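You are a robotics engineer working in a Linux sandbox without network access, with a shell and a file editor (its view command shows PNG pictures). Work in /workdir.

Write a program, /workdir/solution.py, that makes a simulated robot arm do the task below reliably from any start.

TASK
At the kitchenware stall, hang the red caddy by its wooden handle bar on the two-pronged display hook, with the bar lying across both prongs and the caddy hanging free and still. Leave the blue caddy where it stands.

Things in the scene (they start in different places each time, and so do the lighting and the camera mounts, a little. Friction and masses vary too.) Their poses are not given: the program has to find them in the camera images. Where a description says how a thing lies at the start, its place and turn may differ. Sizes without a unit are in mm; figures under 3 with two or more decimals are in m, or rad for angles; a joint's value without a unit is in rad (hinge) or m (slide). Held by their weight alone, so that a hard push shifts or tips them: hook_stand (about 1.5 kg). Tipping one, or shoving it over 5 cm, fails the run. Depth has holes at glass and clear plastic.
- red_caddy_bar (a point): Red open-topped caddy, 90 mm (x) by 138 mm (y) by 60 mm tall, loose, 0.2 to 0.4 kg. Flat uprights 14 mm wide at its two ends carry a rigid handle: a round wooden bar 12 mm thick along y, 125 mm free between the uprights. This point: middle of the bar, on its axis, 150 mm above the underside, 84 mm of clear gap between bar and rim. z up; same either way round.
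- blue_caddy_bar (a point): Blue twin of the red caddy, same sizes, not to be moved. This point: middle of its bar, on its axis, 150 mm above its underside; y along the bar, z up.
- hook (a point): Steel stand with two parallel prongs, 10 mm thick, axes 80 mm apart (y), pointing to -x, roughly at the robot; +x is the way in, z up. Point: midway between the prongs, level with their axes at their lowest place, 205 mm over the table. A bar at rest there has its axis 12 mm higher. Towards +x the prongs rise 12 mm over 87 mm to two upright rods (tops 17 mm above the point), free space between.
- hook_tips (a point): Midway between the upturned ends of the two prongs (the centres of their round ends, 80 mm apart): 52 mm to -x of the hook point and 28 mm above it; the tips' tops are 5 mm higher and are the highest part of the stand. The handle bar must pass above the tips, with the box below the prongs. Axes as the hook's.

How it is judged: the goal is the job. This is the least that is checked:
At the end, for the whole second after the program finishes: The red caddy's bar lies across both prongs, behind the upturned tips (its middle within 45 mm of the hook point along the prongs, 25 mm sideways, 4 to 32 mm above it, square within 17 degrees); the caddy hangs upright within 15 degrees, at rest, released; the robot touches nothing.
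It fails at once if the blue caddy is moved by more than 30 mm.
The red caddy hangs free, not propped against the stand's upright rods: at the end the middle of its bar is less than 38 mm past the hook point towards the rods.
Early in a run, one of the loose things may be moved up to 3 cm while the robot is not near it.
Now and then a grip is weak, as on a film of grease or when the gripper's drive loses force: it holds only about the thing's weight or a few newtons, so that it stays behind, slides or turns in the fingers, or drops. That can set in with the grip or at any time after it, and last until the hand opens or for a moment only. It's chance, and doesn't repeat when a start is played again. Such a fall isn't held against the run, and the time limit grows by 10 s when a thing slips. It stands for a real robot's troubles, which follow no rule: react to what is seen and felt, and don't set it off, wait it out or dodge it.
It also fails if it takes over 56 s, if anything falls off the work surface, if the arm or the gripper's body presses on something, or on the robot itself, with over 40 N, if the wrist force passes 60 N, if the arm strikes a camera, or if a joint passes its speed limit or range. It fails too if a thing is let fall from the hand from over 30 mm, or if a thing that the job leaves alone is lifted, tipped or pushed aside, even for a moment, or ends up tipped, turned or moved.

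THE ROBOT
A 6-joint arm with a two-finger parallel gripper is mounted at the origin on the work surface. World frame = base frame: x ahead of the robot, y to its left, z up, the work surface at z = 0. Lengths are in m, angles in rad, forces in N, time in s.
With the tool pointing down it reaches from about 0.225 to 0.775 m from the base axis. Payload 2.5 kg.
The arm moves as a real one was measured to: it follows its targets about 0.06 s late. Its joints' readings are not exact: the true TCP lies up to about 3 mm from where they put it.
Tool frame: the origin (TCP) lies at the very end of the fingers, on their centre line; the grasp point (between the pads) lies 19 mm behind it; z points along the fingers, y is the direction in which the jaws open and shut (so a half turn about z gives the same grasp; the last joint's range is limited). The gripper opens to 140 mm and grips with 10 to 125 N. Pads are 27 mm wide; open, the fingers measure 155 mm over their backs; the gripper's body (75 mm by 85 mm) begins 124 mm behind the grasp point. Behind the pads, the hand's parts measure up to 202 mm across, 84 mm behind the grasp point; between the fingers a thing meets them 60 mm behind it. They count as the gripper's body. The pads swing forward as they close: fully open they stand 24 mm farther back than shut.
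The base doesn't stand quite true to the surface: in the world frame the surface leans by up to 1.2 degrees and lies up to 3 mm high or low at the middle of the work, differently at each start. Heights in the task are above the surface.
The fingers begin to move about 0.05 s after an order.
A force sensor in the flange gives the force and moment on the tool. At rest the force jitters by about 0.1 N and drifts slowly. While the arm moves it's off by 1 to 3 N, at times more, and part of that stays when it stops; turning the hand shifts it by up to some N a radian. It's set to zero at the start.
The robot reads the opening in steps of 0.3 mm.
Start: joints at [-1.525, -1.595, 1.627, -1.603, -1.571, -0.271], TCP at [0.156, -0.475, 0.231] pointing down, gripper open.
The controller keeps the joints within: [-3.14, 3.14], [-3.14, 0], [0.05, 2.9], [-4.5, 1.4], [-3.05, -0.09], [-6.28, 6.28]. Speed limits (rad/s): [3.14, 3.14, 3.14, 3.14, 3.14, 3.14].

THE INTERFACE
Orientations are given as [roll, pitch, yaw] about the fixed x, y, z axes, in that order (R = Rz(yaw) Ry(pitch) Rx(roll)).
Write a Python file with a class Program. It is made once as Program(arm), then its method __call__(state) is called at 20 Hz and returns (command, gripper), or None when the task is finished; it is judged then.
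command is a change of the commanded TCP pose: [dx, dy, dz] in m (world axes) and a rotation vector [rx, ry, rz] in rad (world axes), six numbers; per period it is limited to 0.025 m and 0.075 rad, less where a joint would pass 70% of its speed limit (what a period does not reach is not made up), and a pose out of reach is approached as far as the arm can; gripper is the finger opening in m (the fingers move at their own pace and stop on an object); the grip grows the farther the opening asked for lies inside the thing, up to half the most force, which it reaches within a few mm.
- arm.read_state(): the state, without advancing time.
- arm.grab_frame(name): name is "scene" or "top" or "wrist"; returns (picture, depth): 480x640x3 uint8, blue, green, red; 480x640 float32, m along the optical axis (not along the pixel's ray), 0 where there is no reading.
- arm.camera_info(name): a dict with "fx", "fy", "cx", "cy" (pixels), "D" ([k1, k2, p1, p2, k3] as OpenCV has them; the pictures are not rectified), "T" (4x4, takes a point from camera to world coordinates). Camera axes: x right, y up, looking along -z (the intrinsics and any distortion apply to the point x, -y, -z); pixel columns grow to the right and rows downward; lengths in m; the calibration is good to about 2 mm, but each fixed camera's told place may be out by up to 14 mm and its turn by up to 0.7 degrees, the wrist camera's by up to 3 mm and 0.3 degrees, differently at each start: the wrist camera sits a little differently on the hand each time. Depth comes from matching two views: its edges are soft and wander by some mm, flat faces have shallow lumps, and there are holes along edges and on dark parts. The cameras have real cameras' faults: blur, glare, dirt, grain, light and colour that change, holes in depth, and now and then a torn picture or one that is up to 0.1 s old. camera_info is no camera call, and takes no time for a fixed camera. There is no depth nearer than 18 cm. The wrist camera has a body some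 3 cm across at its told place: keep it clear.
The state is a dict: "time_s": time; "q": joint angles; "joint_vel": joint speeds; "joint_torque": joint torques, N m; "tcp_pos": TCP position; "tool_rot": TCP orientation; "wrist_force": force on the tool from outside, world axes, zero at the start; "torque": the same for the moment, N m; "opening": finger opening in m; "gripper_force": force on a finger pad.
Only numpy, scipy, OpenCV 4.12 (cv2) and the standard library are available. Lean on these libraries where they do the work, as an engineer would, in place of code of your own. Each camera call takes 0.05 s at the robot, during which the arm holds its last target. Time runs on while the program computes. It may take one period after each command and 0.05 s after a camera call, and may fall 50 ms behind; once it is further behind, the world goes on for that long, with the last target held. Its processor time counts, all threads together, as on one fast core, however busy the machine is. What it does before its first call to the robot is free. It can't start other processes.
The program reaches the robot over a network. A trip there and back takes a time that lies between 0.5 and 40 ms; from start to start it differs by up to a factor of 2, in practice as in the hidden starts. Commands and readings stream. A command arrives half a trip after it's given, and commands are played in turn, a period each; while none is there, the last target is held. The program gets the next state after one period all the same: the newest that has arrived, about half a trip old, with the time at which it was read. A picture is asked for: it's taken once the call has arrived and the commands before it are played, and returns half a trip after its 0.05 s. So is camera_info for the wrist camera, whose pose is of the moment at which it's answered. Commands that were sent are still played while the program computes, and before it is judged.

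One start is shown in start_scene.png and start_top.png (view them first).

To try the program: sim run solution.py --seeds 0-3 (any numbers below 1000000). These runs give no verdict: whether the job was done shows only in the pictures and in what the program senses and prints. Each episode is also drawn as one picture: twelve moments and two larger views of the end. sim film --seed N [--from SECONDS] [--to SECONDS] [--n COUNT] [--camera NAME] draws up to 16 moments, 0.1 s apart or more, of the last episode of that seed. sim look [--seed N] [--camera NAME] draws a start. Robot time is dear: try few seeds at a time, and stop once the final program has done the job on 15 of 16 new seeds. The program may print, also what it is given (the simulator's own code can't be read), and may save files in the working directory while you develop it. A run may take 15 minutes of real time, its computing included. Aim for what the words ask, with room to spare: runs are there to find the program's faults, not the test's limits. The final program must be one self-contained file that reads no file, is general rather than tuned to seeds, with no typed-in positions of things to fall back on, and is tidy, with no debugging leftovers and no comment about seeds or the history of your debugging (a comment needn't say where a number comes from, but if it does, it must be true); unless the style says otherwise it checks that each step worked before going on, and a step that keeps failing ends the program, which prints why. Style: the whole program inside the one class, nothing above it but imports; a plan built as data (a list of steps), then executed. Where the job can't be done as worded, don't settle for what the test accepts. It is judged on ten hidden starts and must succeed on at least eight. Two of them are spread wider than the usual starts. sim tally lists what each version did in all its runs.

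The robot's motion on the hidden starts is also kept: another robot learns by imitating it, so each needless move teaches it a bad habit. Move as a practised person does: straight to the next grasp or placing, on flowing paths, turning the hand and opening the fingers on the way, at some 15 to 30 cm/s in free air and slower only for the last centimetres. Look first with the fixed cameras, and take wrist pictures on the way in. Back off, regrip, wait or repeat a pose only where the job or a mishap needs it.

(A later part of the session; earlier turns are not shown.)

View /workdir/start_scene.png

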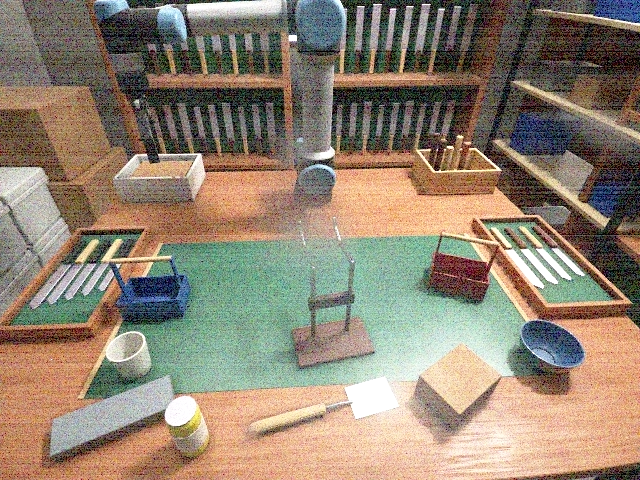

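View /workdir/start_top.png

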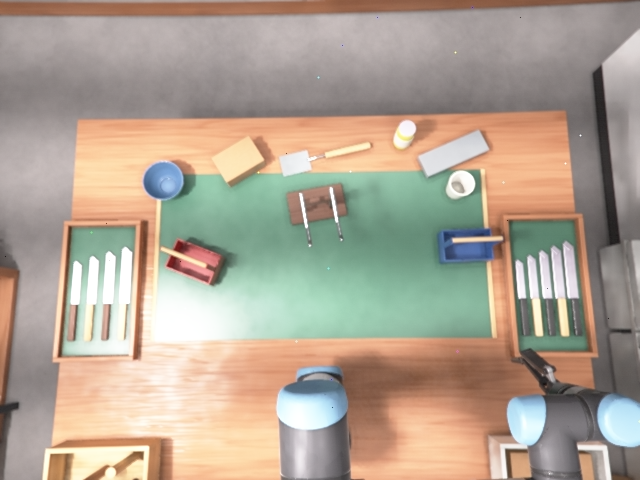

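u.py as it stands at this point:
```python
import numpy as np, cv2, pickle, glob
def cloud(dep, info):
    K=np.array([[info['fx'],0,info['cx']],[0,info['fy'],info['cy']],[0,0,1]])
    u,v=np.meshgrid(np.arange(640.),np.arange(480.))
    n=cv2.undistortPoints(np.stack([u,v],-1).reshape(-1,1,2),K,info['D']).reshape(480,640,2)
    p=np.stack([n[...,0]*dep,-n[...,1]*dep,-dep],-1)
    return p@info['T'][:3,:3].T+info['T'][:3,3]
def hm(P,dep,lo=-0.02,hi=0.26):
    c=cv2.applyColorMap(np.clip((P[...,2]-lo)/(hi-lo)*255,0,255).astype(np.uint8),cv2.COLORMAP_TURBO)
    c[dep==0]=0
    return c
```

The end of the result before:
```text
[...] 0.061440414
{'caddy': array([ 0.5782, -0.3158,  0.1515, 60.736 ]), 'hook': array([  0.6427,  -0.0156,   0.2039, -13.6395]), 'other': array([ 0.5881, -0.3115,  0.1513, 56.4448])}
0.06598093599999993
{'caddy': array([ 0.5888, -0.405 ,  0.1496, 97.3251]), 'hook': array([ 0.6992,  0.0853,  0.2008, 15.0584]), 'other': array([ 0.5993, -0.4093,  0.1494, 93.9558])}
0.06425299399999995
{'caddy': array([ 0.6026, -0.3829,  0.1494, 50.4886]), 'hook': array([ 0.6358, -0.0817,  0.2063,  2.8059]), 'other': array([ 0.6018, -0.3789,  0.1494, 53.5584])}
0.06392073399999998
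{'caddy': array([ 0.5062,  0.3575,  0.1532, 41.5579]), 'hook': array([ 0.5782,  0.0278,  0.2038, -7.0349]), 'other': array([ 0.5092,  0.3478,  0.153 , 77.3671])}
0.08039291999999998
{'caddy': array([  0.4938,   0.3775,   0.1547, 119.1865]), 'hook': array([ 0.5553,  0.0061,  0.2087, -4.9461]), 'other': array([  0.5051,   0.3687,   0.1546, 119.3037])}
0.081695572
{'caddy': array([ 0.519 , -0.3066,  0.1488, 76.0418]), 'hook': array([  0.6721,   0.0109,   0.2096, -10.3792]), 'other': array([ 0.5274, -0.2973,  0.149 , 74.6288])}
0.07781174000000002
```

```bash
cd /workdir; cat solution.py devtail.py > dev.py; sim run dev.py --seeds 0; sim run dev.py --seeds 6; ls pics
```

```text
seed 0: ran (14.89 s, 0.05 s of it while the program computed)
  peaks (forces smoothed over 0.04 s; joint_speed as a share of its limit): {'wrist_N': 4.63, 'joint_speed': 0.47}
  printed:
    0.11 survey {'caddy': array([  0.4739,  -0.3225,   0.1512, 135.4423]), 'hook': array([  0.5936,   0.0487,   0.2105, -16.9175]), 'other': array([  0.4585,  -0.3235,   0.1512, 134.6108])}
    2.36 caddy {'caddy': array([  0.465 ,  -0.3156,   0.1451, 134.5204])}
    6.09 hook {'hook': array([  0.6037,   0.0599,   0.2108, -16.19  ])}
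    /workdir/data/run_1799213602151593098.pkl
seed 0 drawn, picture: /workdir/pics/film_9_0.png
1 run
seed 6: ran (16.94 s, 0.14 s of it while the program computed)
  peaks (forces smoothed over 0.04 s; joint_speed as a share of its limit): {'wrist_N': 5.08, 'joint_speed': 0.48}
  printed:
    0.1 survey {'caddy': array([  0.4908,   0.3755,   0.155 , 118.9757]), 'hook': array([ 0.5541,  0.005 ,  0.2088, -5.3042]), 'other': array([  0.5048,   0.3684,   0.1548, 118.3146])}
    4.24 caddy {'caddy': array([  0.4873,   0.3672,   0.1475, 118.6746])}
    7.78 hook {'hook': array([ 0.5654,  0.0035,  0.2106, -4.1514])}
    /workdir/data/run_1799213622230275310.pkl
seed 6 drawn, picture: /workdir/pics/film_10_6.png
1 run
film_10_6.png
film_9_0.png
look_1.png
look_2.png
look_3.png
look_4.png
look_5.png
look_6.png
```

View /workdir/pics/film_9_0.png

```bash
cd /workdir; cat > v.py <<'E'
from u import *
import sys
from scipy.spatial.transform import Rotation as Rot
np.set_printoptions(precision=1,suppress=True,linewidth=200)
def dump(f,t0=0,t1=99):
    d=pickle.load(open(f,'rb'))
    for st,c,o in d['log']:
        if t0<=st['time_s']<=t1: print('%.2f'%st['time_s'],st['tcp_pos']*1e3,'err',(c[:3,3]-st['tcp_pos'])*1e3,'F',st['wrist_force'],'M',st['torque']*100,'o %.1f/%.0f g %.1f'%(st['opening']*1e3,o*1e3,st['gripper_force']))
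def frames(fs,idx):
    rows=[]
    for f in fs:
        d=pickle.load(open(f,'rb'));w=[k for k in d['frames'] if k['name']=='wrist']
        rows.append(np.hstack([w[i]['picture'] for i in idx]))
        rows.append(np.hstack([cv2.applyColorMap(np.clip((w[i]['depth']-.17)/.4*255,0,255).astype(np.uint8),cv2.COLORMAP_TURBO)*(w[i]['depth']>0)[...,None].astype(np.uint8) for i in idx]))
    cv2.imwrite('m.png',np.vstack(rows))
E
python3 -c "
from v import *
fs=sorted(glob.glob('data/run*'));frames(fs,[1,2,3,4]);dump(fs[0],1.9,11.5)"
```

View /workdir/m.png

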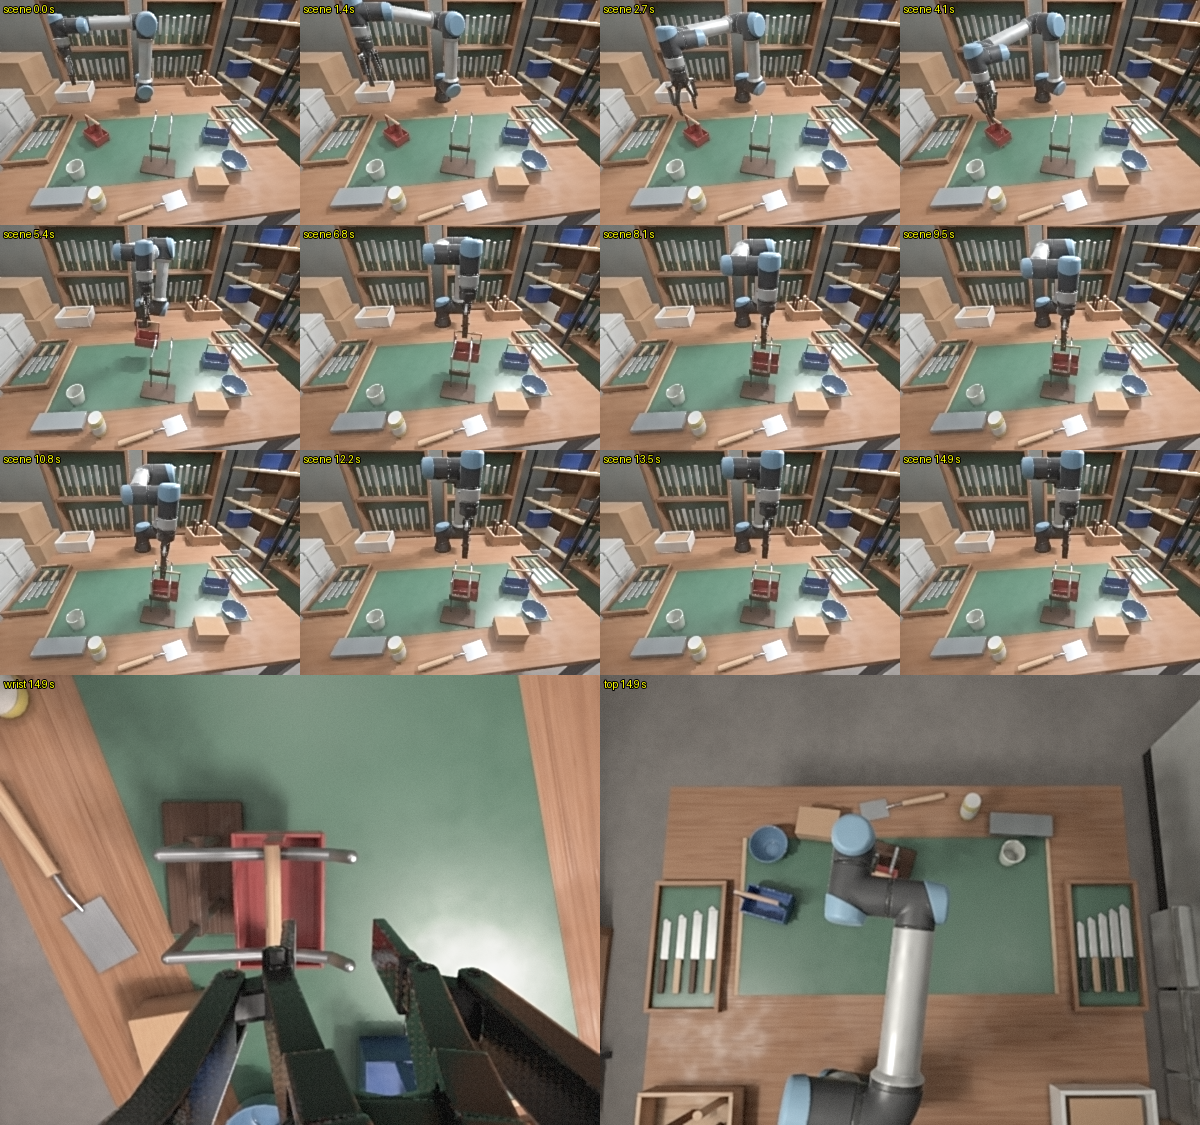

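```text
1.92 [ 432.  -343.7  290.2] err [ 23.5  11.5 -13.4] F [ 6.9 -4.3  1. ] M [-13.8 -24.9   1.4] o 75.0/75 g 0.0
1.97 [ 442.4 -338.6  285.5] err [ 19.2   9.4 -14.9] F [ 7.1 -5.3 -0. ] M [-11.8 -26.7   0.8] o 75.0/75 g 0.0
2.02 [ 451.1 -334.3  280.1] err [ 15.3   7.4 -16.2] F [ 5.7 -4.5  0.4] M [-12.1 -25.8   1.4] o 75.0/75 g 0.0
2.07 [ 458.2 -330.9  274.2] err [ 11.7   5.7 -17.6] F [ 5.8 -5.4 -0.5] M [-14.2 -25.9   0.6] o 75.0/75 g 0.0
2.12 [ 463.8 -328.2  267.8] err [  8.4   4.2 -19. ] F [ 4.8 -4.8  1.2] M [-12.5 -25.    0.1] o 75.0/75 g 0.0
2.17 [ 468.  -326.2  261. ] err [  5.3   2.7 -19.1] F [ 5.1 -4.3 -0.2] M [-14.6 -23.6   1.4] o 75.0/75 g 0.0
2.22 [ 471.  -324.7  253.5] err [  2.5   1.4 -17.2] F [ 4.1 -5.4  0.3] M [-15.1 -23.8   1.3] o 75.0/75 g 0.0
2.27 [ 472.7 -323.7  245.9] err [  0.8   0.7 -15.8] F [ 5.2 -4.   0.5] M [-17.1 -22.4   1.8] o 75.0/75 g 0.0
2.41 [ 473.4 -323.   235.6] err [ -0.3   0.6 -11.9] F [ 5.2 -4.6 -0.5] M [-13.7 -14.9   1.1] o 75.0/75 g 0.0
2.46 [ 473.8 -323.4  233.6] err [ -1.5   1.8 -16. ] F [ 5.3 -4.7  2. ] M [-21.3 -21.    2.1] o 75.0/75 g 0.0
2.51 [ 473.5 -323.   227.9] err [ -2.4   2.3 -16.6] F [ 4.6 -5.8 -0.5] M [-21.3 -21.3   0.7] o 75.0/75 g 0.0
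2.56 [ 472.8 -322.2  221.3] err [ -3.    2.6 -16.2] F [ 5.5 -4.8  0.6] M [-19.3 -19.7   3. ] o 75.0/75 g 0.0
2.61 [ 471.8 -321.3  214.9] err [ -3.3   2.7 -15.9] F [ 5.4 -5.3 -0.4] M [-19.1 -19.9   1.9] o 75.0/75 g 0.0
2.66 [ 470.6 -320.3  208.7] err [ -3.    2.4 -16. ] F [ 5.4 -4.7 -0.1] M [-16.8 -17.4   0.9] o 75.0/75 g 0.0
2.71 [ 469.3 -319.2  202.6] err [ -2.4   1.9 -16.1] F [ 5.  -4.1 -1.1] M [-17.4 -17.    2.7] o 75.0/75 g 0.0
2.76 [ 468.2 -318.3  196.4] err [ -1.7   1.4 -16.3] F [ 6.2 -3.4 -1. ] M [-17.4 -16.5   2.6] o 75.0/75 g 0.0
2.81 [ 467.3 -317.7  190.1] err [ -1.3   1.1 -16.4] F [ 5.4 -4.9 -0.4] M [-16.6 -14.3   1.4] o 75.0/75 g 0.0
2.86 [ 466.7 -317.2  183.8] err [ -1.    0.8 -16.4] F [ 5.  -5.2  0.4] M [-18.1 -15.9   1.5] o 75.0/75 g 0.0
2.91 [ 466.3 -316.8  177.5] err [ -0.8   0.7 -16.5] F [ 6.  -5.5 -0.2] M [-16.4 -18.8   1.5] o 75.0/75 g 0.0
2.96 [ 466.  -316.5  171.1] err [ -0.6   0.5 -16.5] F [ 5.  -4.6  0.8] M [-17.8 -17.4   2.4] o 75.0/75 g 0.0
3.01 [ 465.7 -316.2  164.7] err [ -0.4   0.4 -16.5] F [ 3.8 -6.1  0.1] M [-16.9 -15.8   2.3] o 75.0/75 g 0.0
3.06 [ 465.5 -316.   158.4] err [ -0.3   0.3 -16.5] F [ 6.1 -4.6  0.8] M [-17.2 -20.    2.9] o 75.0/75 g 0.0
3.11 [ 465.3 -315.9  152. ] err [ -0.2   0.3 -16.3] F [ 6.3 -3.7 -0.2] M [-17.2 -17.1   1.5] o 75.0/75 g 0.0
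3.16 [ 465.2 -315.8  145.6] err [ -0.1   0.2 -15. ] F [ 4.8 -5.  -0.8] M [-16.7 -19.    1.2] o 75.0/75 g 0.0
3.21 [ 465.2 -315.7  139.3] err [ -0.    0.1 -12.3] F [ 4.9 -5.6 -0.2] M [-19.2 -19.3   1.5] o 75.0/75 g 0.0
3.26 [ 465.1 -315.5  133.5] err [ 0.1 -0.  -8.7] F [ 5.9 -4.5 -0.2] M [-18.9 -16.5   1.1] o 75.0/75 g 0.0
3.31 [ 465.  -315.4  128.9] err [ 0.1 -0.1 -4.9] F [ 5.9 -5.6 -1.2] M [-17.8 -16.6   3.6] o 75.0/75 g 0.0
3.36 [ 465.  -315.4  125.9] err [ 0.2 -0.2 -1.8] F [ 4.9 -5.7 -0.9] M [-19.1 -18.5   1.6] o 75.0/0 g 0.0
3.41 [ 465.  -315.4  124.3] err [ 0.1 -0.1 -0.3] F [ 4.4 -5.  -0.4] M [-16.5 -16.8   4.6] o 75.0/0 g 0.0
3.46 [ 465.  -315.4  123.9] err [ 0.1 -0.1  0.2] F [ 4.8 -4.6 -0.2] M [-18.  -14.9   1. ] o 72.6/0 g 0.0
3.51 [ 465.1 -315.5  123.9] err [ 0.  -0.1  0.1] F [ 4.9 -4.6 -0.3] M [-16.4 -16.6   1.7] o 60.9/0 g 0.0
3.56 [ 465.1 -315.5  124. ] err [ 0.  -0.   0.1] F [ 4.7 -4.7 -0. ] M [-16.9 -17.3   1.2] o 48.6/0 g 0.0
3.61 [ 465.1 -315.5  124.1] err [ 0. -0.  0.] F [ 4.6 -4.5 -0.3] M [-15.8 -15.2   2.3] o 36.0/0 g 0.0
3.66 [ 465.1 -315.5  124.1] err [-0.  0.  0.] F [ 4.8 -4.7 -0.2] M [-16.1 -16.2   2.9] o 23.5/0 g 0.0
3.71 [ 465.1 -315.5  124.1] err [ 0. -0.  0.] F [ 4.4 -5.3  2.1] M [-35.1 -21.5  11. ] o 11.2/0 g 11.6
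3.76 [ 465.1 -315.5  124.1] err [ 0. -0.  0.] F [ 4.8 -5.1 -2.6] M [-32.  -20.2   0.6] o 9.1/0 g 61.5
3.81 [ 465.1 -315.5  124. ] err [ 0.  -0.   1.4] F [ 4.5 -4.8 -1.5] M [-21.5 -15.2   0.2] o 9.1/0 g 61.7
3.86 [ 465.1 -315.5  124. ] err [0.  0.  3.1] F [ 4.7 -4.9 -1.4] M [-24.5 -17.1   0.3] o 9.1/0 g 61.7
3.91 [ 465.  -315.4  124.4] err [0.1 0.1 6.3] F [ 5.4 -4.6 -4.6] M [-22.6 -15.7   1. ] o 9.1/0 g 61.3
3.96 [ 464.9 -315.3  125.7] err [ 0.1  0.6 10.1] F [ 4.6 -4.3 -4.1] M [-16.6  -5.    3.2] o 9.1/0 g 61.3
4.01 [ 464.8 -315.1  128.1] err [-0.   1.7 14.1] F [ 5.2 -3.9 -4.8] M [-21.4 -15.8   2.2] o 9.1/0 g 61.3
4.06 [ 464.7 -314.7  132.2] err [-0.3  3.8 17.6] F [ 5.4 -5.1 -3.6] M [-26.4 -15.1   0.4] o 9.1/0 g 61.3
4.11 [ 464.6 -313.8  137.9] err [-0.7  7.  20.5] F [ 6.1 -5.6 -4. ] M [-32.1 -16.8   2. ] o 9.1/0 g 61.3
4.16 [ 464.3 -312.1  144.8] err [-1.2 11.  22.1] F [ 5.6 -7.5 -4.9] M [-33.1 -14.    2.6] o 9.1/0 g 61.3
4.21 [ 463.9 -309.   152.8] err [-1.8 15.2 22.3] F [ 6.7 -6.1 -3.6] M [-37.1 -18.3   1.8] o 9.1/0 g 61.3
4.26 [ 463.3 -304.4  161.4] err [-2.4 19.6 21.6] F [ 6.  -7.  -2.8] M [-39.6 -16.9   2.4] o 9.1/0 g 61.4
4.31 [ 462.5 -298.1  169.9] err [-3.  24.3 20.6] F [ 5.5 -5.6 -4.2] M [-38.4 -17.2  -0.1] o 9.1/0 g 61.4
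4.36 [ 461.5 -290.1  178. ] err [-3.5 28.3 19.2] F [ 5.1 -5.9 -4.5] M [-39.2 -16.8   0.4] o 9.1/0 g 61.4
4.41 [ 460.2 -280.2  185.8] err [-3.9 31.  17.1] F [ 3.9 -3.9 -3.1] M [-37.1 -14.1   1.5] o 9.1/0 g 61.4
4.46 [ 458.8 -268.9  193. ] err [-4.1 32.4 14.7] F [ 6.7 -4.1 -4. ] M [-29.9 -18.7   1.9] o 9.1/0 g 61.4
4.51 [ 457.3 -256.6  199.3] err [-4.2 33.2 12.6] F [ 5.8 -4.6 -3.8] M [-25.4 -16.2   0.1] o 9.1/0 g 61.3
4.56 [ 455.7 -243.9  204.7] err [-4.3 33.8 10.9] F [ 6.1 -2.6 -4.5] M [-21.1 -15.8   1.7] o 9.1/0 g 61.3
4.61 [ 454.  -231.   209.3] err [-4.3 34.2  9.4] F [ 5.4 -3.6 -3.1] M [-19.3 -13.5   1.9] o 9.1/0 g 61.3
4.66 [ 452.3 -217.8  213.2] err [-4.4 34.5  8.2] F [ 5.8 -5.2 -3.7] M [-20.1 -13.2   2. ] o 9.1/0 g 61.3
4.71 [ 450.6 -204.5  216.7] err [-4.4 34.7  7.1] F [ 4.4 -5.4 -2.4] M [-20.6 -15.9   2.1] o 9.1/0 g 61.3
4.76 [ 448.9 -191.1  219.7] err [-4.4 34.8  6.2] F [ 4.5 -5.  -2.9] M [-19.  -16.4   1. ] o 9.1/0 g 61.3
4.81 [ 447.2 -177.6  222.2] err [-4.4 34.9  5.4] F [ 4.6 -5.2 -3.7] M [-18.7 -15.6   0.1] o 9.1/0 g 61.3
4.86 [ 445.5 -164.1  224.5] err [-4.4 35.   4.7] F [ 5.6 -4.9 -3.8] M [-19.3 -14.6   0.4] o 9.1/0 g 61.3
4.91 [ 443.8 -150.5  226.4] err [-4.4 35.1  4. ] F [ 6.1 -4.1 -3. ] M [-17.8 -13.3   0.5] o 9.1/0 g 61.3
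4.96 [ 442.  -136.9  228. ] err [-4.4 35.2  3.5] F [ 4.7 -3.5 -2.7] M [-16.2 -13.9  -0.3] o 9.1/0 g 61.3
5.01 [ 440.3 -123.2  229.5] err [-4.3 35.2  3.1] F [ 6.  -4.2 -3.3] M [-16.6 -15.3   0.7] o 9.1/0 g 61.3
5.06 [ 438.6 -109.5  230.7] err [-4.  35.3  2.9] F [ 4.5 -4.5 -4.6] M [-17.7 -15.2  -0.7] o 9.1/0 g 61.3
5.11 [436.9 -95.9 231.7] err [-3.6 35.3  2.9] F [ 2.5 -3.3 -5.2] M [-16.  -11.8  -1.5] o 9.1/0 g 61.3
5.16 [435.3 -82.1 232.8] err [-3.1 35.4  3. ] F [ 2.  -4.3 -6.2] M [-15.9 -10.9  -0.1] o 9.1/0 g 61.3
5.21 [433.9 -68.4 233.9] err [-2.6 35.4  3. ] F [ 4.5 -4.6 -4.5] M [-15.7 -12.    0.7] o 9.1/0 g 61.3
5.26 [432.8 -54.7 234.9] err [-1.9 35.5  3. ] F [ 4.5 -4.1 -2.8] M [-17.6 -13.   -0.4] o 9.1/0 g 61.3
5.31 [431.8 -41.  236. ] err [-1.1 35.5  3. ] F [ 4.8 -4.2 -5.3] M [-15.6 -11.7   0.6] o 9.1/0 g 61.3
5.36 [431.1 -27.2 237.1] err [-0.2 35.5  3. ] F [ 3.7 -2.2 -2.9] M [-16.5 -11.1  -0.3] o 9.1/0 g 61.3
5.41 [430.7 -13.4 238.2] err [ 1.  35.5  3.1] F [ 2.5 -1.  -5.2] M [-15.9 -10.1   0.1] o 9.1/0 g 61.3
5.46 [430.7   0.3 239.3] err [ 2.5 35.3  3.1] F [ 2.3 -2.6 -3.1] M [-14.1  -9.3  -0.7] o 9.1/0 g 61.3
5.51 [431.1  14.1 240.4] err [ 4.3 33.8  3. ] F [ 2.6 -3.7 -2.9] M [-14.   -7.6   0.1] o 9.1/0 g 61.3
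5.56 [432.2  27.8 241.5] err [ 6.2 30.7  2.8] F [ 3.5 -1.8 -1.9] M [-9.8 -5.8 -2.3] o 9.1/0 g 61.3
5.61 [434.   40.8 242.6] err [ 8.1 26.5  2.5] F [ 3.3 -0.6 -3. ] M [ 2.5 -7.8  0.7] o 9.1/0 g 61.4
5.66 [436.5  52.3 243.7] err [ 9.8 21.8  2.1] F [ 3.9 -0.7 -2.9] M [  4.9 -10.1   0.7] o 9.1/0 g 61.4
5.71 [439.8  62.2 244.5] err [11.2 16.9  1.7] F [ 4.2 -2.6 -2.4] M [ 5.2 -8.9 -1.7] o 9.1/0 g 61.4
5.76 [443.7  70.2 245.3] err [12.5 12.2  1.4] F [ 3.2 -1.7 -3.3] M [10.3 -5.3 -0.2] o 9.1/0 g 61.4
5.81 [448.1  76.4 245.9] err [13.6  8.1  1.1] F [ 3.7 -0.8 -3.1] M [ 9.8 -8.  -0. ] o 9.1/0 g 61.4
5.86 [452.9  80.7 246.3] err [15.1  4.4  0.9] F [ 3.5 -1.6 -3.4] M [ 3.3 -9.   0.9] o 9.1/0 g 61.4
5.91 [458.3  83.5 246.6] err [15.8  0.9  0.6] F [ 3.5 -1.8 -3.1] M [ 1.8 -7.6 -1. ] o 9.1/0 g 61.4
5.96 [464.2  84.9 246.9] err [14.5 -1.6  0.4] F [ 3.9 -1.  -2.8] M [ 1.1 -9.   0.3] o 9.1/0 g 61.4
6.01 [470.3  85.  247. ] err [13.6 -2.7  0.3] F [ 3.8 -0.1 -2.8] M [  3.1 -17.    0.2] o 9.1/0 g 61.4
6.14 [478.7  83.2 246.9] err [11.9 -1.5  0.5] F [ 2.9 -1.7 -4.4] M [-17.6 -10.7   0.3] o 9.1/0 g 61.3
6.19 [480.9  82.9 247. ] err [16.5 -0.9  0.3] F [ 0.7 -2.1 -3.5] M [-1.4 48.6  1.7] o 9.1/0 g 61.4
6.24 [486.4  82.3 247.2] err [17.9  0.5  0.1] F [ 1.2 -2.  -3.4] M [-15.6  13.1   1. ] o 9.1/0 g 61.4
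6.29 [493.2  81.9 247.2] err [17.8  0.9  0. ] F [ 2.3 -3.3 -2.6] M [-23.6 -18.    0.8] o 9.1/0 g 61.4
6.34 [500.1  82.3 247.1] err [17.8 -0.2  0.1] F [ 3.  -2.3 -3.1] M [-15.3 -14.5  -1. ] o 9.1/0 g 61.4
6.39 [506.9  82.7 247. ] err [17.8 -1.7  0.2] F [ 3.2 -1.9 -3.8] M [ -4.5 -11.2  -0.6] o 9.1/0 g 61.4
6.44 [513.7  82.6 247. ] err [17.8 -2.9  0.3] F [ 2.7 -1.2 -4.3] M [ -3.7 -11.9  -0.2] o 9.1/0 g 61.4
6.49 [520.5  81.7 247. ] err [17.7 -3.6  0.3] F [ 2.1 -1.6 -4.5] M [ -9.3 -11.7  -0.6] o 9.1/0 g 61.4
6.54 [527.3  80.5 247. ] err [17.6 -4.1  0.4] F [ 2.2 -2.5 -3.4] M [-8.  -9.9  0.2] o 9.1/0 g 61.4
6.59 [534.1  79.  247. ] err [17.5 -4.4  0.4] F [ 2.8 -2.1 -4.2] M [-10.8 -12.1   0.2] o 9.1/0 g 61.4
6.64 [540.8  77.4 247.1] err [17.4 -4.7  0.4] F [ 3.6 -1.9 -3.2] M [-10.1 -10.3   0.4] o 9.1/0 g 61.4
6.69 [547.5  75.7 247.1] err [17.4 -4.9  0.3] F [ 5.4 -1.4 -3.1] M [ -9.3 -12.2   1.2] o 9.1/0 g 61.4
6.74 [554.2  73.8 247.2] err [17.3 -5.  -0.2] F [ 2.8 -1.9 -3. ] M [-9.9 -8.1  0.6] o 9.1/0 g 61.4
6.79 [560.9  72.  247.2] err [17.2 -5.  -1.2] F [ 2.9 -2.2 -3.7] M [-10.4  -8.8   0.5] o 9.1/0 g 61.4
6.84 [567.5  70.  246.9] err [17.  -4.9 -2.8] F [ 3.8 -2.1 -2.8] M [-9.7 -9.8 -0.8] o 9.1/0 g 61.4
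6.89 [574.2  68.1 246.3] err [16.4 -4.7 -4.9] F [ 3.4 -2.1 -1.2] M [-11.4 -11.1   1.2] o 9.1/0 g 61.4
6.94 [580.7  66.2 244.9] err [14.9 -4.2 -7.4] F [ 3.2 -1.6 -2.3] M [-11.9 -10.   -0.9] o 9.1/0 g 61.4
6.99 [587.   64.4 242.7] err [12.4 -3.5 -9.7] F [ 3.9 -1.9 -2.4] M [-11.4 -12.9  -0.7] o 9.1/0 g 61.4
7.04 [592.6  62.8 239.5] err [  9.3  -2.5 -11.8] F [ 3.8 -2.3 -1.9] M [-13.2 -19.   -0.7] o 9.1/0 g 61.4
7.09 [597.1  61.5 235.4] err [  6.   -1.6 -12.7] F [ 3.2 -1.1 -2. ] M [-12.7 -20.8  -0.4] o 9.1/0 g 61.4
7.14 [600.4  60.6 230.4] err [  3.2  -0.7 -11.3] F [ 3.7 -1.1 -1.4] M [-13.3 -22.1  -1.1] o 9.1/0 g 61.4
7.19 [602.3  60.  225.2] err [ 1.3 -0.2 -8.4] F [ 4.1 -1.3 -2.7] M [-12.5 -24.2   0.3] o 9.1/0 g 61.4
7.24 [603.1  59.8 220.6] err [ 0.5  0.  -4.2] F [ 4.4 -1.3 -5.2] M [-11.8 -20.4   0.3] o 9.1/0 g 61.3
7.38 [603.3  59.8 216.1] err [ 0.3 -0.  -0.1] F [ 3.5 -2.3 -3.4] M [-13.   -9.2  -0.2] o 9.1/0 g 61.3
7.43 [603.5  59.8 216.2] err [ 0.2 -0.  -0.5] F [ 3.6 -2.1 -3.1] M [-12.4 -11.8  -0.4] o 9.1/0 g 61.3
7.48 [603.5  59.8 215.9] err [ 0.2 -0.  -0.7] F [ 3.8 -2.  -3.5] M [-12.4 -11.5  -0.7] o 9.1/0 g 61.3
7.53 [603.5  59.8 215.5] err [ 0.2 -0.  -0.7] F [ 3.9 -1.7 -3.4] M [-12.1 -12.4   0.6] o 9.1/0 g 61.3
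7.58 [603.5  59.8 215.1] err [ 0.2 -0.  -0.7] F [ 4.2 -1.7 -3.5] M [-11.2 -12.2   0.8] o 9.1/0 g 61.3
7.63 [603.5  59.8 214.7] err [ 0.2 -0.  -0.7] F [ 3.8 -1.6 -3.4] M [ -9.9 -11.1   0.2] o 9.1/0 g 61.3
7.68 [603.5  59.8 214.3] err [ 0.2  0.  -0.7] F [ 3.5 -1.6 -3.3] M [-11.2 -12.    1.3] o 9.1/0 g 61.3
7.73 [603.5  59.8 213.9] err [ 0.2 -0.  -0.7] F [ 3.8 -1.1 -3.4] M [ -8.1 -11.9   1.9] o 9.1/0 g 61.3
7.78 [603.5  59.8 213.5] err [ 0.2 -0.  -0.7] F [ 4.1 -1.  -3.9] M [ -9.3 -11.5   2.2] o 9.1/0 g 61.3
7.83 [603.5  59.9 213.1] err [ 0.2 -0.  -0.7] F [ 3.8 -1.4 -3.2] M [-10.6 -11.7   0.3] o 9.1/0 g 61.3
7.88 [603.5  59.9 212.7] err [ 0.2 -0.  -0.7] F [ 3.9 -1.6 -2.9] M [-10.8 -12.7   1.3] o 9.1/0 g 61.3
7.93 [603.5  59.9 212.3] err [ 0.2 -0.  -0.7] F [ 4.1 -1.1 -3.3] M [-11.1 -13.4   1. ] o 9.1/0 g 61.3
7.98 [603.5  59.9 211.9] err [ 0.2 -0.  -0.7] F [ 3.6 -1.8 -3.4] M [-11.7 -11.3   1.3] o 9.1/0 g 61.3
8.03 [603.5  59.9 211.5] err [ 0.2 -0.  -0.7] F [ 3.6 -1.8 -3.3] M [-10.7 -10.9   1.6] o 9.1/0 g 61.3
8.08 [603.5  59.9 211.1] err [ 0.2 -0.  -0.7] F [ 4.  -1.3 -3.2] M [-10.9 -11.1  -0.1] o 9.1/0 g 61.3
8.13 [603.5  59.9 210.7] err [ 0.2 -0.  -0.7] F [ 3.8 -1.6 -3.4] M [-10.9 -10.5   0.2] o 9.1/0 g 61.3
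8.18 [603.5  59.9 210.3] err [ 0.2 -0.  -0.7] F [ 3.7 -1.5 -3.1] M [ -9.  -11.7  -0.4] o 9.1/0 g 61.3
8.23 [603.5  59.9 209.9] err [ 0.2 -0.  -0.7] F [ 3.6 -1.7 -2.7] M [-12.6 -11.3   1.1] o 9.1/0 g 61.3
8.28 [603.5  59.9 209.5] err [ 0.2 -0.  -0.7] F [ 3.5 -1.7 -3.1] M [-10.8 -10.7   0.9] o 9.1/0 g 61.3
8.33 [603.5  59.9 209.1] err [ 0.2 -0.  -0.7] F [ 3.5 -2.5 -2.6] M [-12.  -11.7   0.6] o 9.1/0 g 61.3
8.38 [603.5  59.9 208.7] err [ 0.2 -0.  -0.7] F [ 3.1 -1.8 -2.6] M [-11.8 -10.3   0.5] o 9.1/0 g 61.3
8.43 [603.5  59.9 208.3] err [ 0.2 -0.  -0.7] F [ 3.  -2.1 -2.8] M [-11.  -10.2   1.6] o 9.1/0 g 61.3
8.48 [603.6  59.9 207.9] err [ 0.2 -0.  -0.7] F [ 3.5 -1.9 -2.7] M [-11.1 -11.4  -0.5] o 9.1/0 g 61.3
8.53 [603.6  59.9 207.5] err [ 0.2 -0.  -0.7] F [ 3.6 -1.4 -3.1] M [-10.6 -10.9   1. ] o 9.1/0 g 61.3
8.58 [603.6  59.9 207.1] err [ 0.2 -0.  -0.7] F [ 3.5 -1.5 -3.4] M [-10.9 -11.6   0.3] o 9.1/0 g 61.3
8.63 [603.6  59.9 206.7] err [ 0.2 -0.  -0.7] F [ 3.5 -2.2 -3.7] M [-12.8  -9.9   1.8] o 9.1/0 g 61.3
8.68 [603.6  59.9 206.3] err [ 0.2 -0.  -0.7] F [ 3.3 -1.9 -3.4] M [-11.5 -10.7   1.1] o 9.1/0 g 61.3
8.73 [603.6  59.9 205.9] err [ 0.2 -0.  -0.7] F [ 3.9 -1.7 -2.9] M [-10.4 -10.1  -0. ] o 9.1/0 g 61.3
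8.78 [603.6  59.9 205.5] err [ 0.2 -0.  -0.7] F [ 4.  -1.6 -3.3] M [-11.9 -11.1   1. ] o 9.1/0 g 61.3
8.83 [603.6  59.9 205.1] err [ 0.2 -0.  -0.7] F [ 3.4 -1.6 -3.4] M [-10.5 -10.3  -0.3] o 9.1/0 g 61.3
8.88 [603.6  59.9 204.7] err [ 0.2 -0.  -0.7] F [ 3.4 -1.5 -3.4] M [-11.2 -10.   -0.7] o 9.1/0 g 61.3
8.93 [603.6  59.9 204.3] err [ 0.2 -0.  -0.7] F [ 2.9 -1.7 -3.2] M [-11.7 -11.9   0.2] o 9.1/0 g 61.3
8.98 [603.6  59.9 203.9] err [ 0.2 -0.  -0.7] F [ 3.1 -2.1 -2.7] M [-13.4  -9.5   0.5] o 9.1/0 g 61.3
9.03 [603.6  59.9 203.5] err [ 0.2 -0.  -0.7] F [ 3.2 -2.3 -2.6] M [-12.   -9.5   0.5] o 9.1/0 g 61.3
9.08 [603.6  59.9 203.1] err [ 0.2 -0.  -0.7] F [ 2.6 -2.3 -3. ] M [-13.1  -8.1  -0.2] o 9.1/0 g 61.3
9.13 [603.6  59.9 202.7] err [ 0.2 -0.  -0.7] F [ 3.2 -2.  -3. ] M [-12.2  -9.4   0.1] o 9.1/0 g 61.3
9.18 [603.6  59.9 202.3] err [ 0.2 -0.  -0.7] F [ 3.2 -2.  -3. ] M [-11.  -11.5  -0.2] o 9.1/0 g 61.3
9.23 [603.6  59.9 201.9] err [ 0.2 -0.  -0.7] F [ 3.1 -1.9 -3.1] M [-11.8  -9.8  -0.1] o 9.1/0 g 61.3
9.28 [603.6  59.9 201.5] err [ 0.2 -0.  -0.7] F [ 3.4 -1.9 -2.7] M [-11.6  -8.5   0.2] o 9.1/0 g 61.3
9.33 [603.6  59.9 201.1] err [ 0.2 -0.  -0.7] F [ 3.6 -1.7 -3. ] M [-9.7 -9.7  0.6] o 9.1/0 g 61.3
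9.38 [603.6  59.9 200.7] err [ 0.2 -0.  -0.7] F [ 3.8 -1.6 -3.2] M [-10.8 -11.9  -0.6] o 9.1/0 g 61.3
9.43 [603.6  59.9 200.3] err [ 0.2 -0.  -0.7] F [ 3.4 -1.8 -3. ] M [-12.   -8.7  -1.7] o 9.1/0 g 61.3
9.48 [603.6  59.9 199.9] err [ 0.2 -0.  -0.7] F [ 3.6 -2.  -3.2] M [-11.9 -11.1   2. ] o 9.1/0 g 61.3
9.53 [603.6  59.9 199.5] err [ 0.2 -0.  -0.7] F [ 3.9 -2.  -3.6] M [-11.6 -11.3   1.3] o 9.1/0 g 61.3
9.58 [603.6  59.9 199.1] err [ 0.2 -0.  -0.7] F [ 3.5 -1.9 -3.2] M [-10.4  -9.7  -0.1] o 9.1/0 g 61.3
9.63 [603.6  59.9 198.7] err [ 0.2 -0.  -0.7] F [ 3.7 -2.  -3.2] M [-11.2 -10.1   0.3] o 9.1/0 g 61.3
9.68 [603.6  60.  198.3] err [ 0.2 -0.  -0.7] F [ 3.6 -2.3 -3.1] M [-13.5 -11.4   0.4] o 9.1/0 g 61.3
9.73 [603.6  59.9 197.9] err [ 0.2 -0.  -0.7] F [ 3.5 -2.2 -3.4] M [-12.1 -10.5  -0.1] o 9.1/0 g 61.3
9.78 [603.6  60.  197.5] err [ 0.2 -0.  -0.7] F [ 3.3 -2.3 -3.3] M [-13.   -9.8  -2.3] o 9.1/0 g 61.3
9.83 [603.6  60.  197.1] err [ 0.2 -0.  -0.7] F [ 3.6 -2.2 -2.8] M [-11.9 -11.3   1.5] o 9.1/0 g 61.3
9.88 [603.6  60.  196.7] err [ 0.2 -0.  -0.7] F [ 3.4 -2.4 -3.1] M [-12.7 -10.4  -0.7] o 9.1/0 g 61.3
9.93 [603.6  60.  196.3] err [ 0.2 -0.  -0.7] F [ 3.1 -2.  -2.9] M [-13.7 -10.6   0.4] o 9.1/0 g 61.3
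9.98 [603.7  60.  195.9] err [ 0.2 -0.  -0.7] F [ 3.1 -2.1 -3. ] M [-13.1 -10.9   0.1] o 9.1/0 g 61.3
10.03 [603.7  60.  195.5] err [ 0.2 -0.  -0.7] F [ 3.3 -1.7 -3.4] M [-12.6  -9.2  -0.1] o 9.1/0 g 61.3
10.08 [603.7  60.  195.1] err [ 0.2 -0.  -0.7] F [ 3.5 -1.5 -3. ] M [-12.4 -11.4   1.4] o 9.1/0 g 61.3
10.13 [603.7  60.  194.7] err [ 0.2 -0.  -0.7] F [ 3.9 -1.6 -3.3] M [ -9.3 -12.6  -0.1] o 9.1/0 g 61.3
10.18 [603.7  60.  194.3] err [ 0.2  0.  -0.3] F [ 3.4 -1.8 -1.6] M [-11.3  -3.2   1.9] o 9.1/0 g 61.4
10.23 [603.7  60.  194.1] err [ 0.1  0.  -0.1] F [ 1.9 -2.   2.2] M [-9.9 34.5  1.5] o 9.1/0 g 61.8
10.28 [603.8  60.  194.1] err [ 0.1  0.  -0. ] F [ 2.1 -1.9  2.2] M [-9.3 40.4  1.8] o 9.1/0 g 61.8
10.33 [603.8  60.  194.1] err [ 0.1  0.  -0.1] F [ 2.1 -2.   1.7] M [-10.4  36.2   1.8] o 9.1/0 g 61.8
10.38 [603.8  59.9 194.1] err [ 0.1  0.  -0.1] F [ 1.9 -2.1  1.8] M [-9.3 36.6  2.6] o 9.1/0 g 61.8
10.43 [603.8  59.9 194.1] err [ 0.1  0.  -0.1] F [ 2.1 -2.3  1.6] M [-8.9 35.3  2.4] o 9.1/0 g 61.8
10.48 [603.8  59.9 194.1] err [ 0.1  0.  -0.1] F [ 2.2 -2.1  1.7] M [-10.4  35.2   2.9] o 9.1/45 g 61.8
10.53 [603.8  60.  194.1] err [ 0.1  0.  -0.1] F [ 2.2 -2.   1.6] M [-10.3  34.4   2. ] o 9.1/45 g 61.8
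10.58 [603.8  60.  194.1] err [ 0.1  0.  -0.1] F [ 3.6 -1.7 -1.4] M [ -4.5 -14.1  -1.2] o 11.5/45 g 7.4
10.63 [603.8  60.  194. ] err [ 0. -0.  0.] F [ 3.8 -2.1  0.5] M [ -8.7 -11.9   0.7] o 23.2/45 g 0.0
10.68 [603.9  60.  194. ] err [ 0. -0.  0.] F [ 3.8 -1.8  0.4] M [ -7.  -12.3  -0.2] o 35.5/45 g 0.0
10.73 [603.9  60.  194. ] err [-0.  0. -0.] F [ 3.6 -2.   0.1] M [ -7.1 -12.9  -1.1] o 44.6/45 g 0.0
10.78 [603.9  60.  194. ] err [-0.  0. -0.] F [ 3.6 -2.1  0.4] M [ -8.3 -11.8   0.2] o 44.9/45 g 0.0
10.83 [603.9  60.  194. ] err [-0.  0. -0.] F [ 3.6 -2.   0.4] M [ -6.9 -13.5   0.5] o 45.1/45 g 0.0
10.88 [603.9  59.9 194. ] err [-0.   0.   0.7] F [ 3.6 -1.9  0.6] M [ -6.7 -12.2  -1.1] o 45.1/45 g 0.0
10.93 [603.9  60.  194. ] err [-0.  -0.   2.8] F [ 3.9 -2.1  0.2] M [ -8.  -12.5   0.2] o 45.1/45 g 0.0
10.98 [603.8  60.  194.3] err [-0.1 -0.   5.9] F [ 4.1 -2.1 -0.2] M [ -8.4 -14.6   0.5] o 45.1/45 g 0.0
11.03 [603.7  60.  195.5] err [-0.2 -0.   9.6] F [ 3.8 -2.4 -0.5] M [ -6.8 -14.    0.3] o 45.1/45 g 0.0
11.08 [603.6  59.9 198. ] err [-0.4  0.1 13.3] F [ 3.4 -2.5 -1.9] M [ -8.  -11.3   1.2] o 45.1/45 g 0.0
11.13 [603.5  59.9 202. ] err [-1.   0.2 16.4] F [ 3.1 -2.4 -0.7] M [ -7.4 -11.7  -0.4] o 45.1/45 g 0.0
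11.18 [603.2  60.  207.4] err [-1.6  0.3 18.1] F [ 2.9 -1.3 -2.1] M [ -5.6 -12.6   0.5] o 45.1/45 g 0.0
11.23 [602.8  60.1 214.1] err [-2.4  0.5 18.6] F [ 3.1 -0.7 -0.5] M [ -7.6 -12.5  -0.4] o 45.1/45 g 0.0
11.28 [602.1  60.2 221.2] err [-3.2  0.8 18.5] F [ 2.9 -1.9 -0.3] M [ -6.7 -13.5  -0.9] o 45.1/45 g 0.0
11.33 [601.1  60.4 228.5] err [-4.2  1.1 18.1] F [ 2.5 -2.1 -0.6] M [ -8.  -12.5   0.7] o 45.1/45 g 0.0
11.38 [599.8  60.8 235.6] err [-5.3  1.4 17.8] F [ 3.4 -2.2 -0.3] M [ -4.5 -15.7   2. ] o 45.1/45 g 0.0
11.43 [598.1  61.2 242.6] err [-6.5  1.8 17.3] F [ 4.1 -2.5 -2. ] M [ -8.2 -15.2   0.5] o 45.1/45 g 0.0
11.48 [595.9  61.8 249.4] err [-7.9  2.2 16.7] F [ 3.7 -1.8 -1.7] M [ -8.  -14.6  -0.5] o 45.1/45 g 0.0
```

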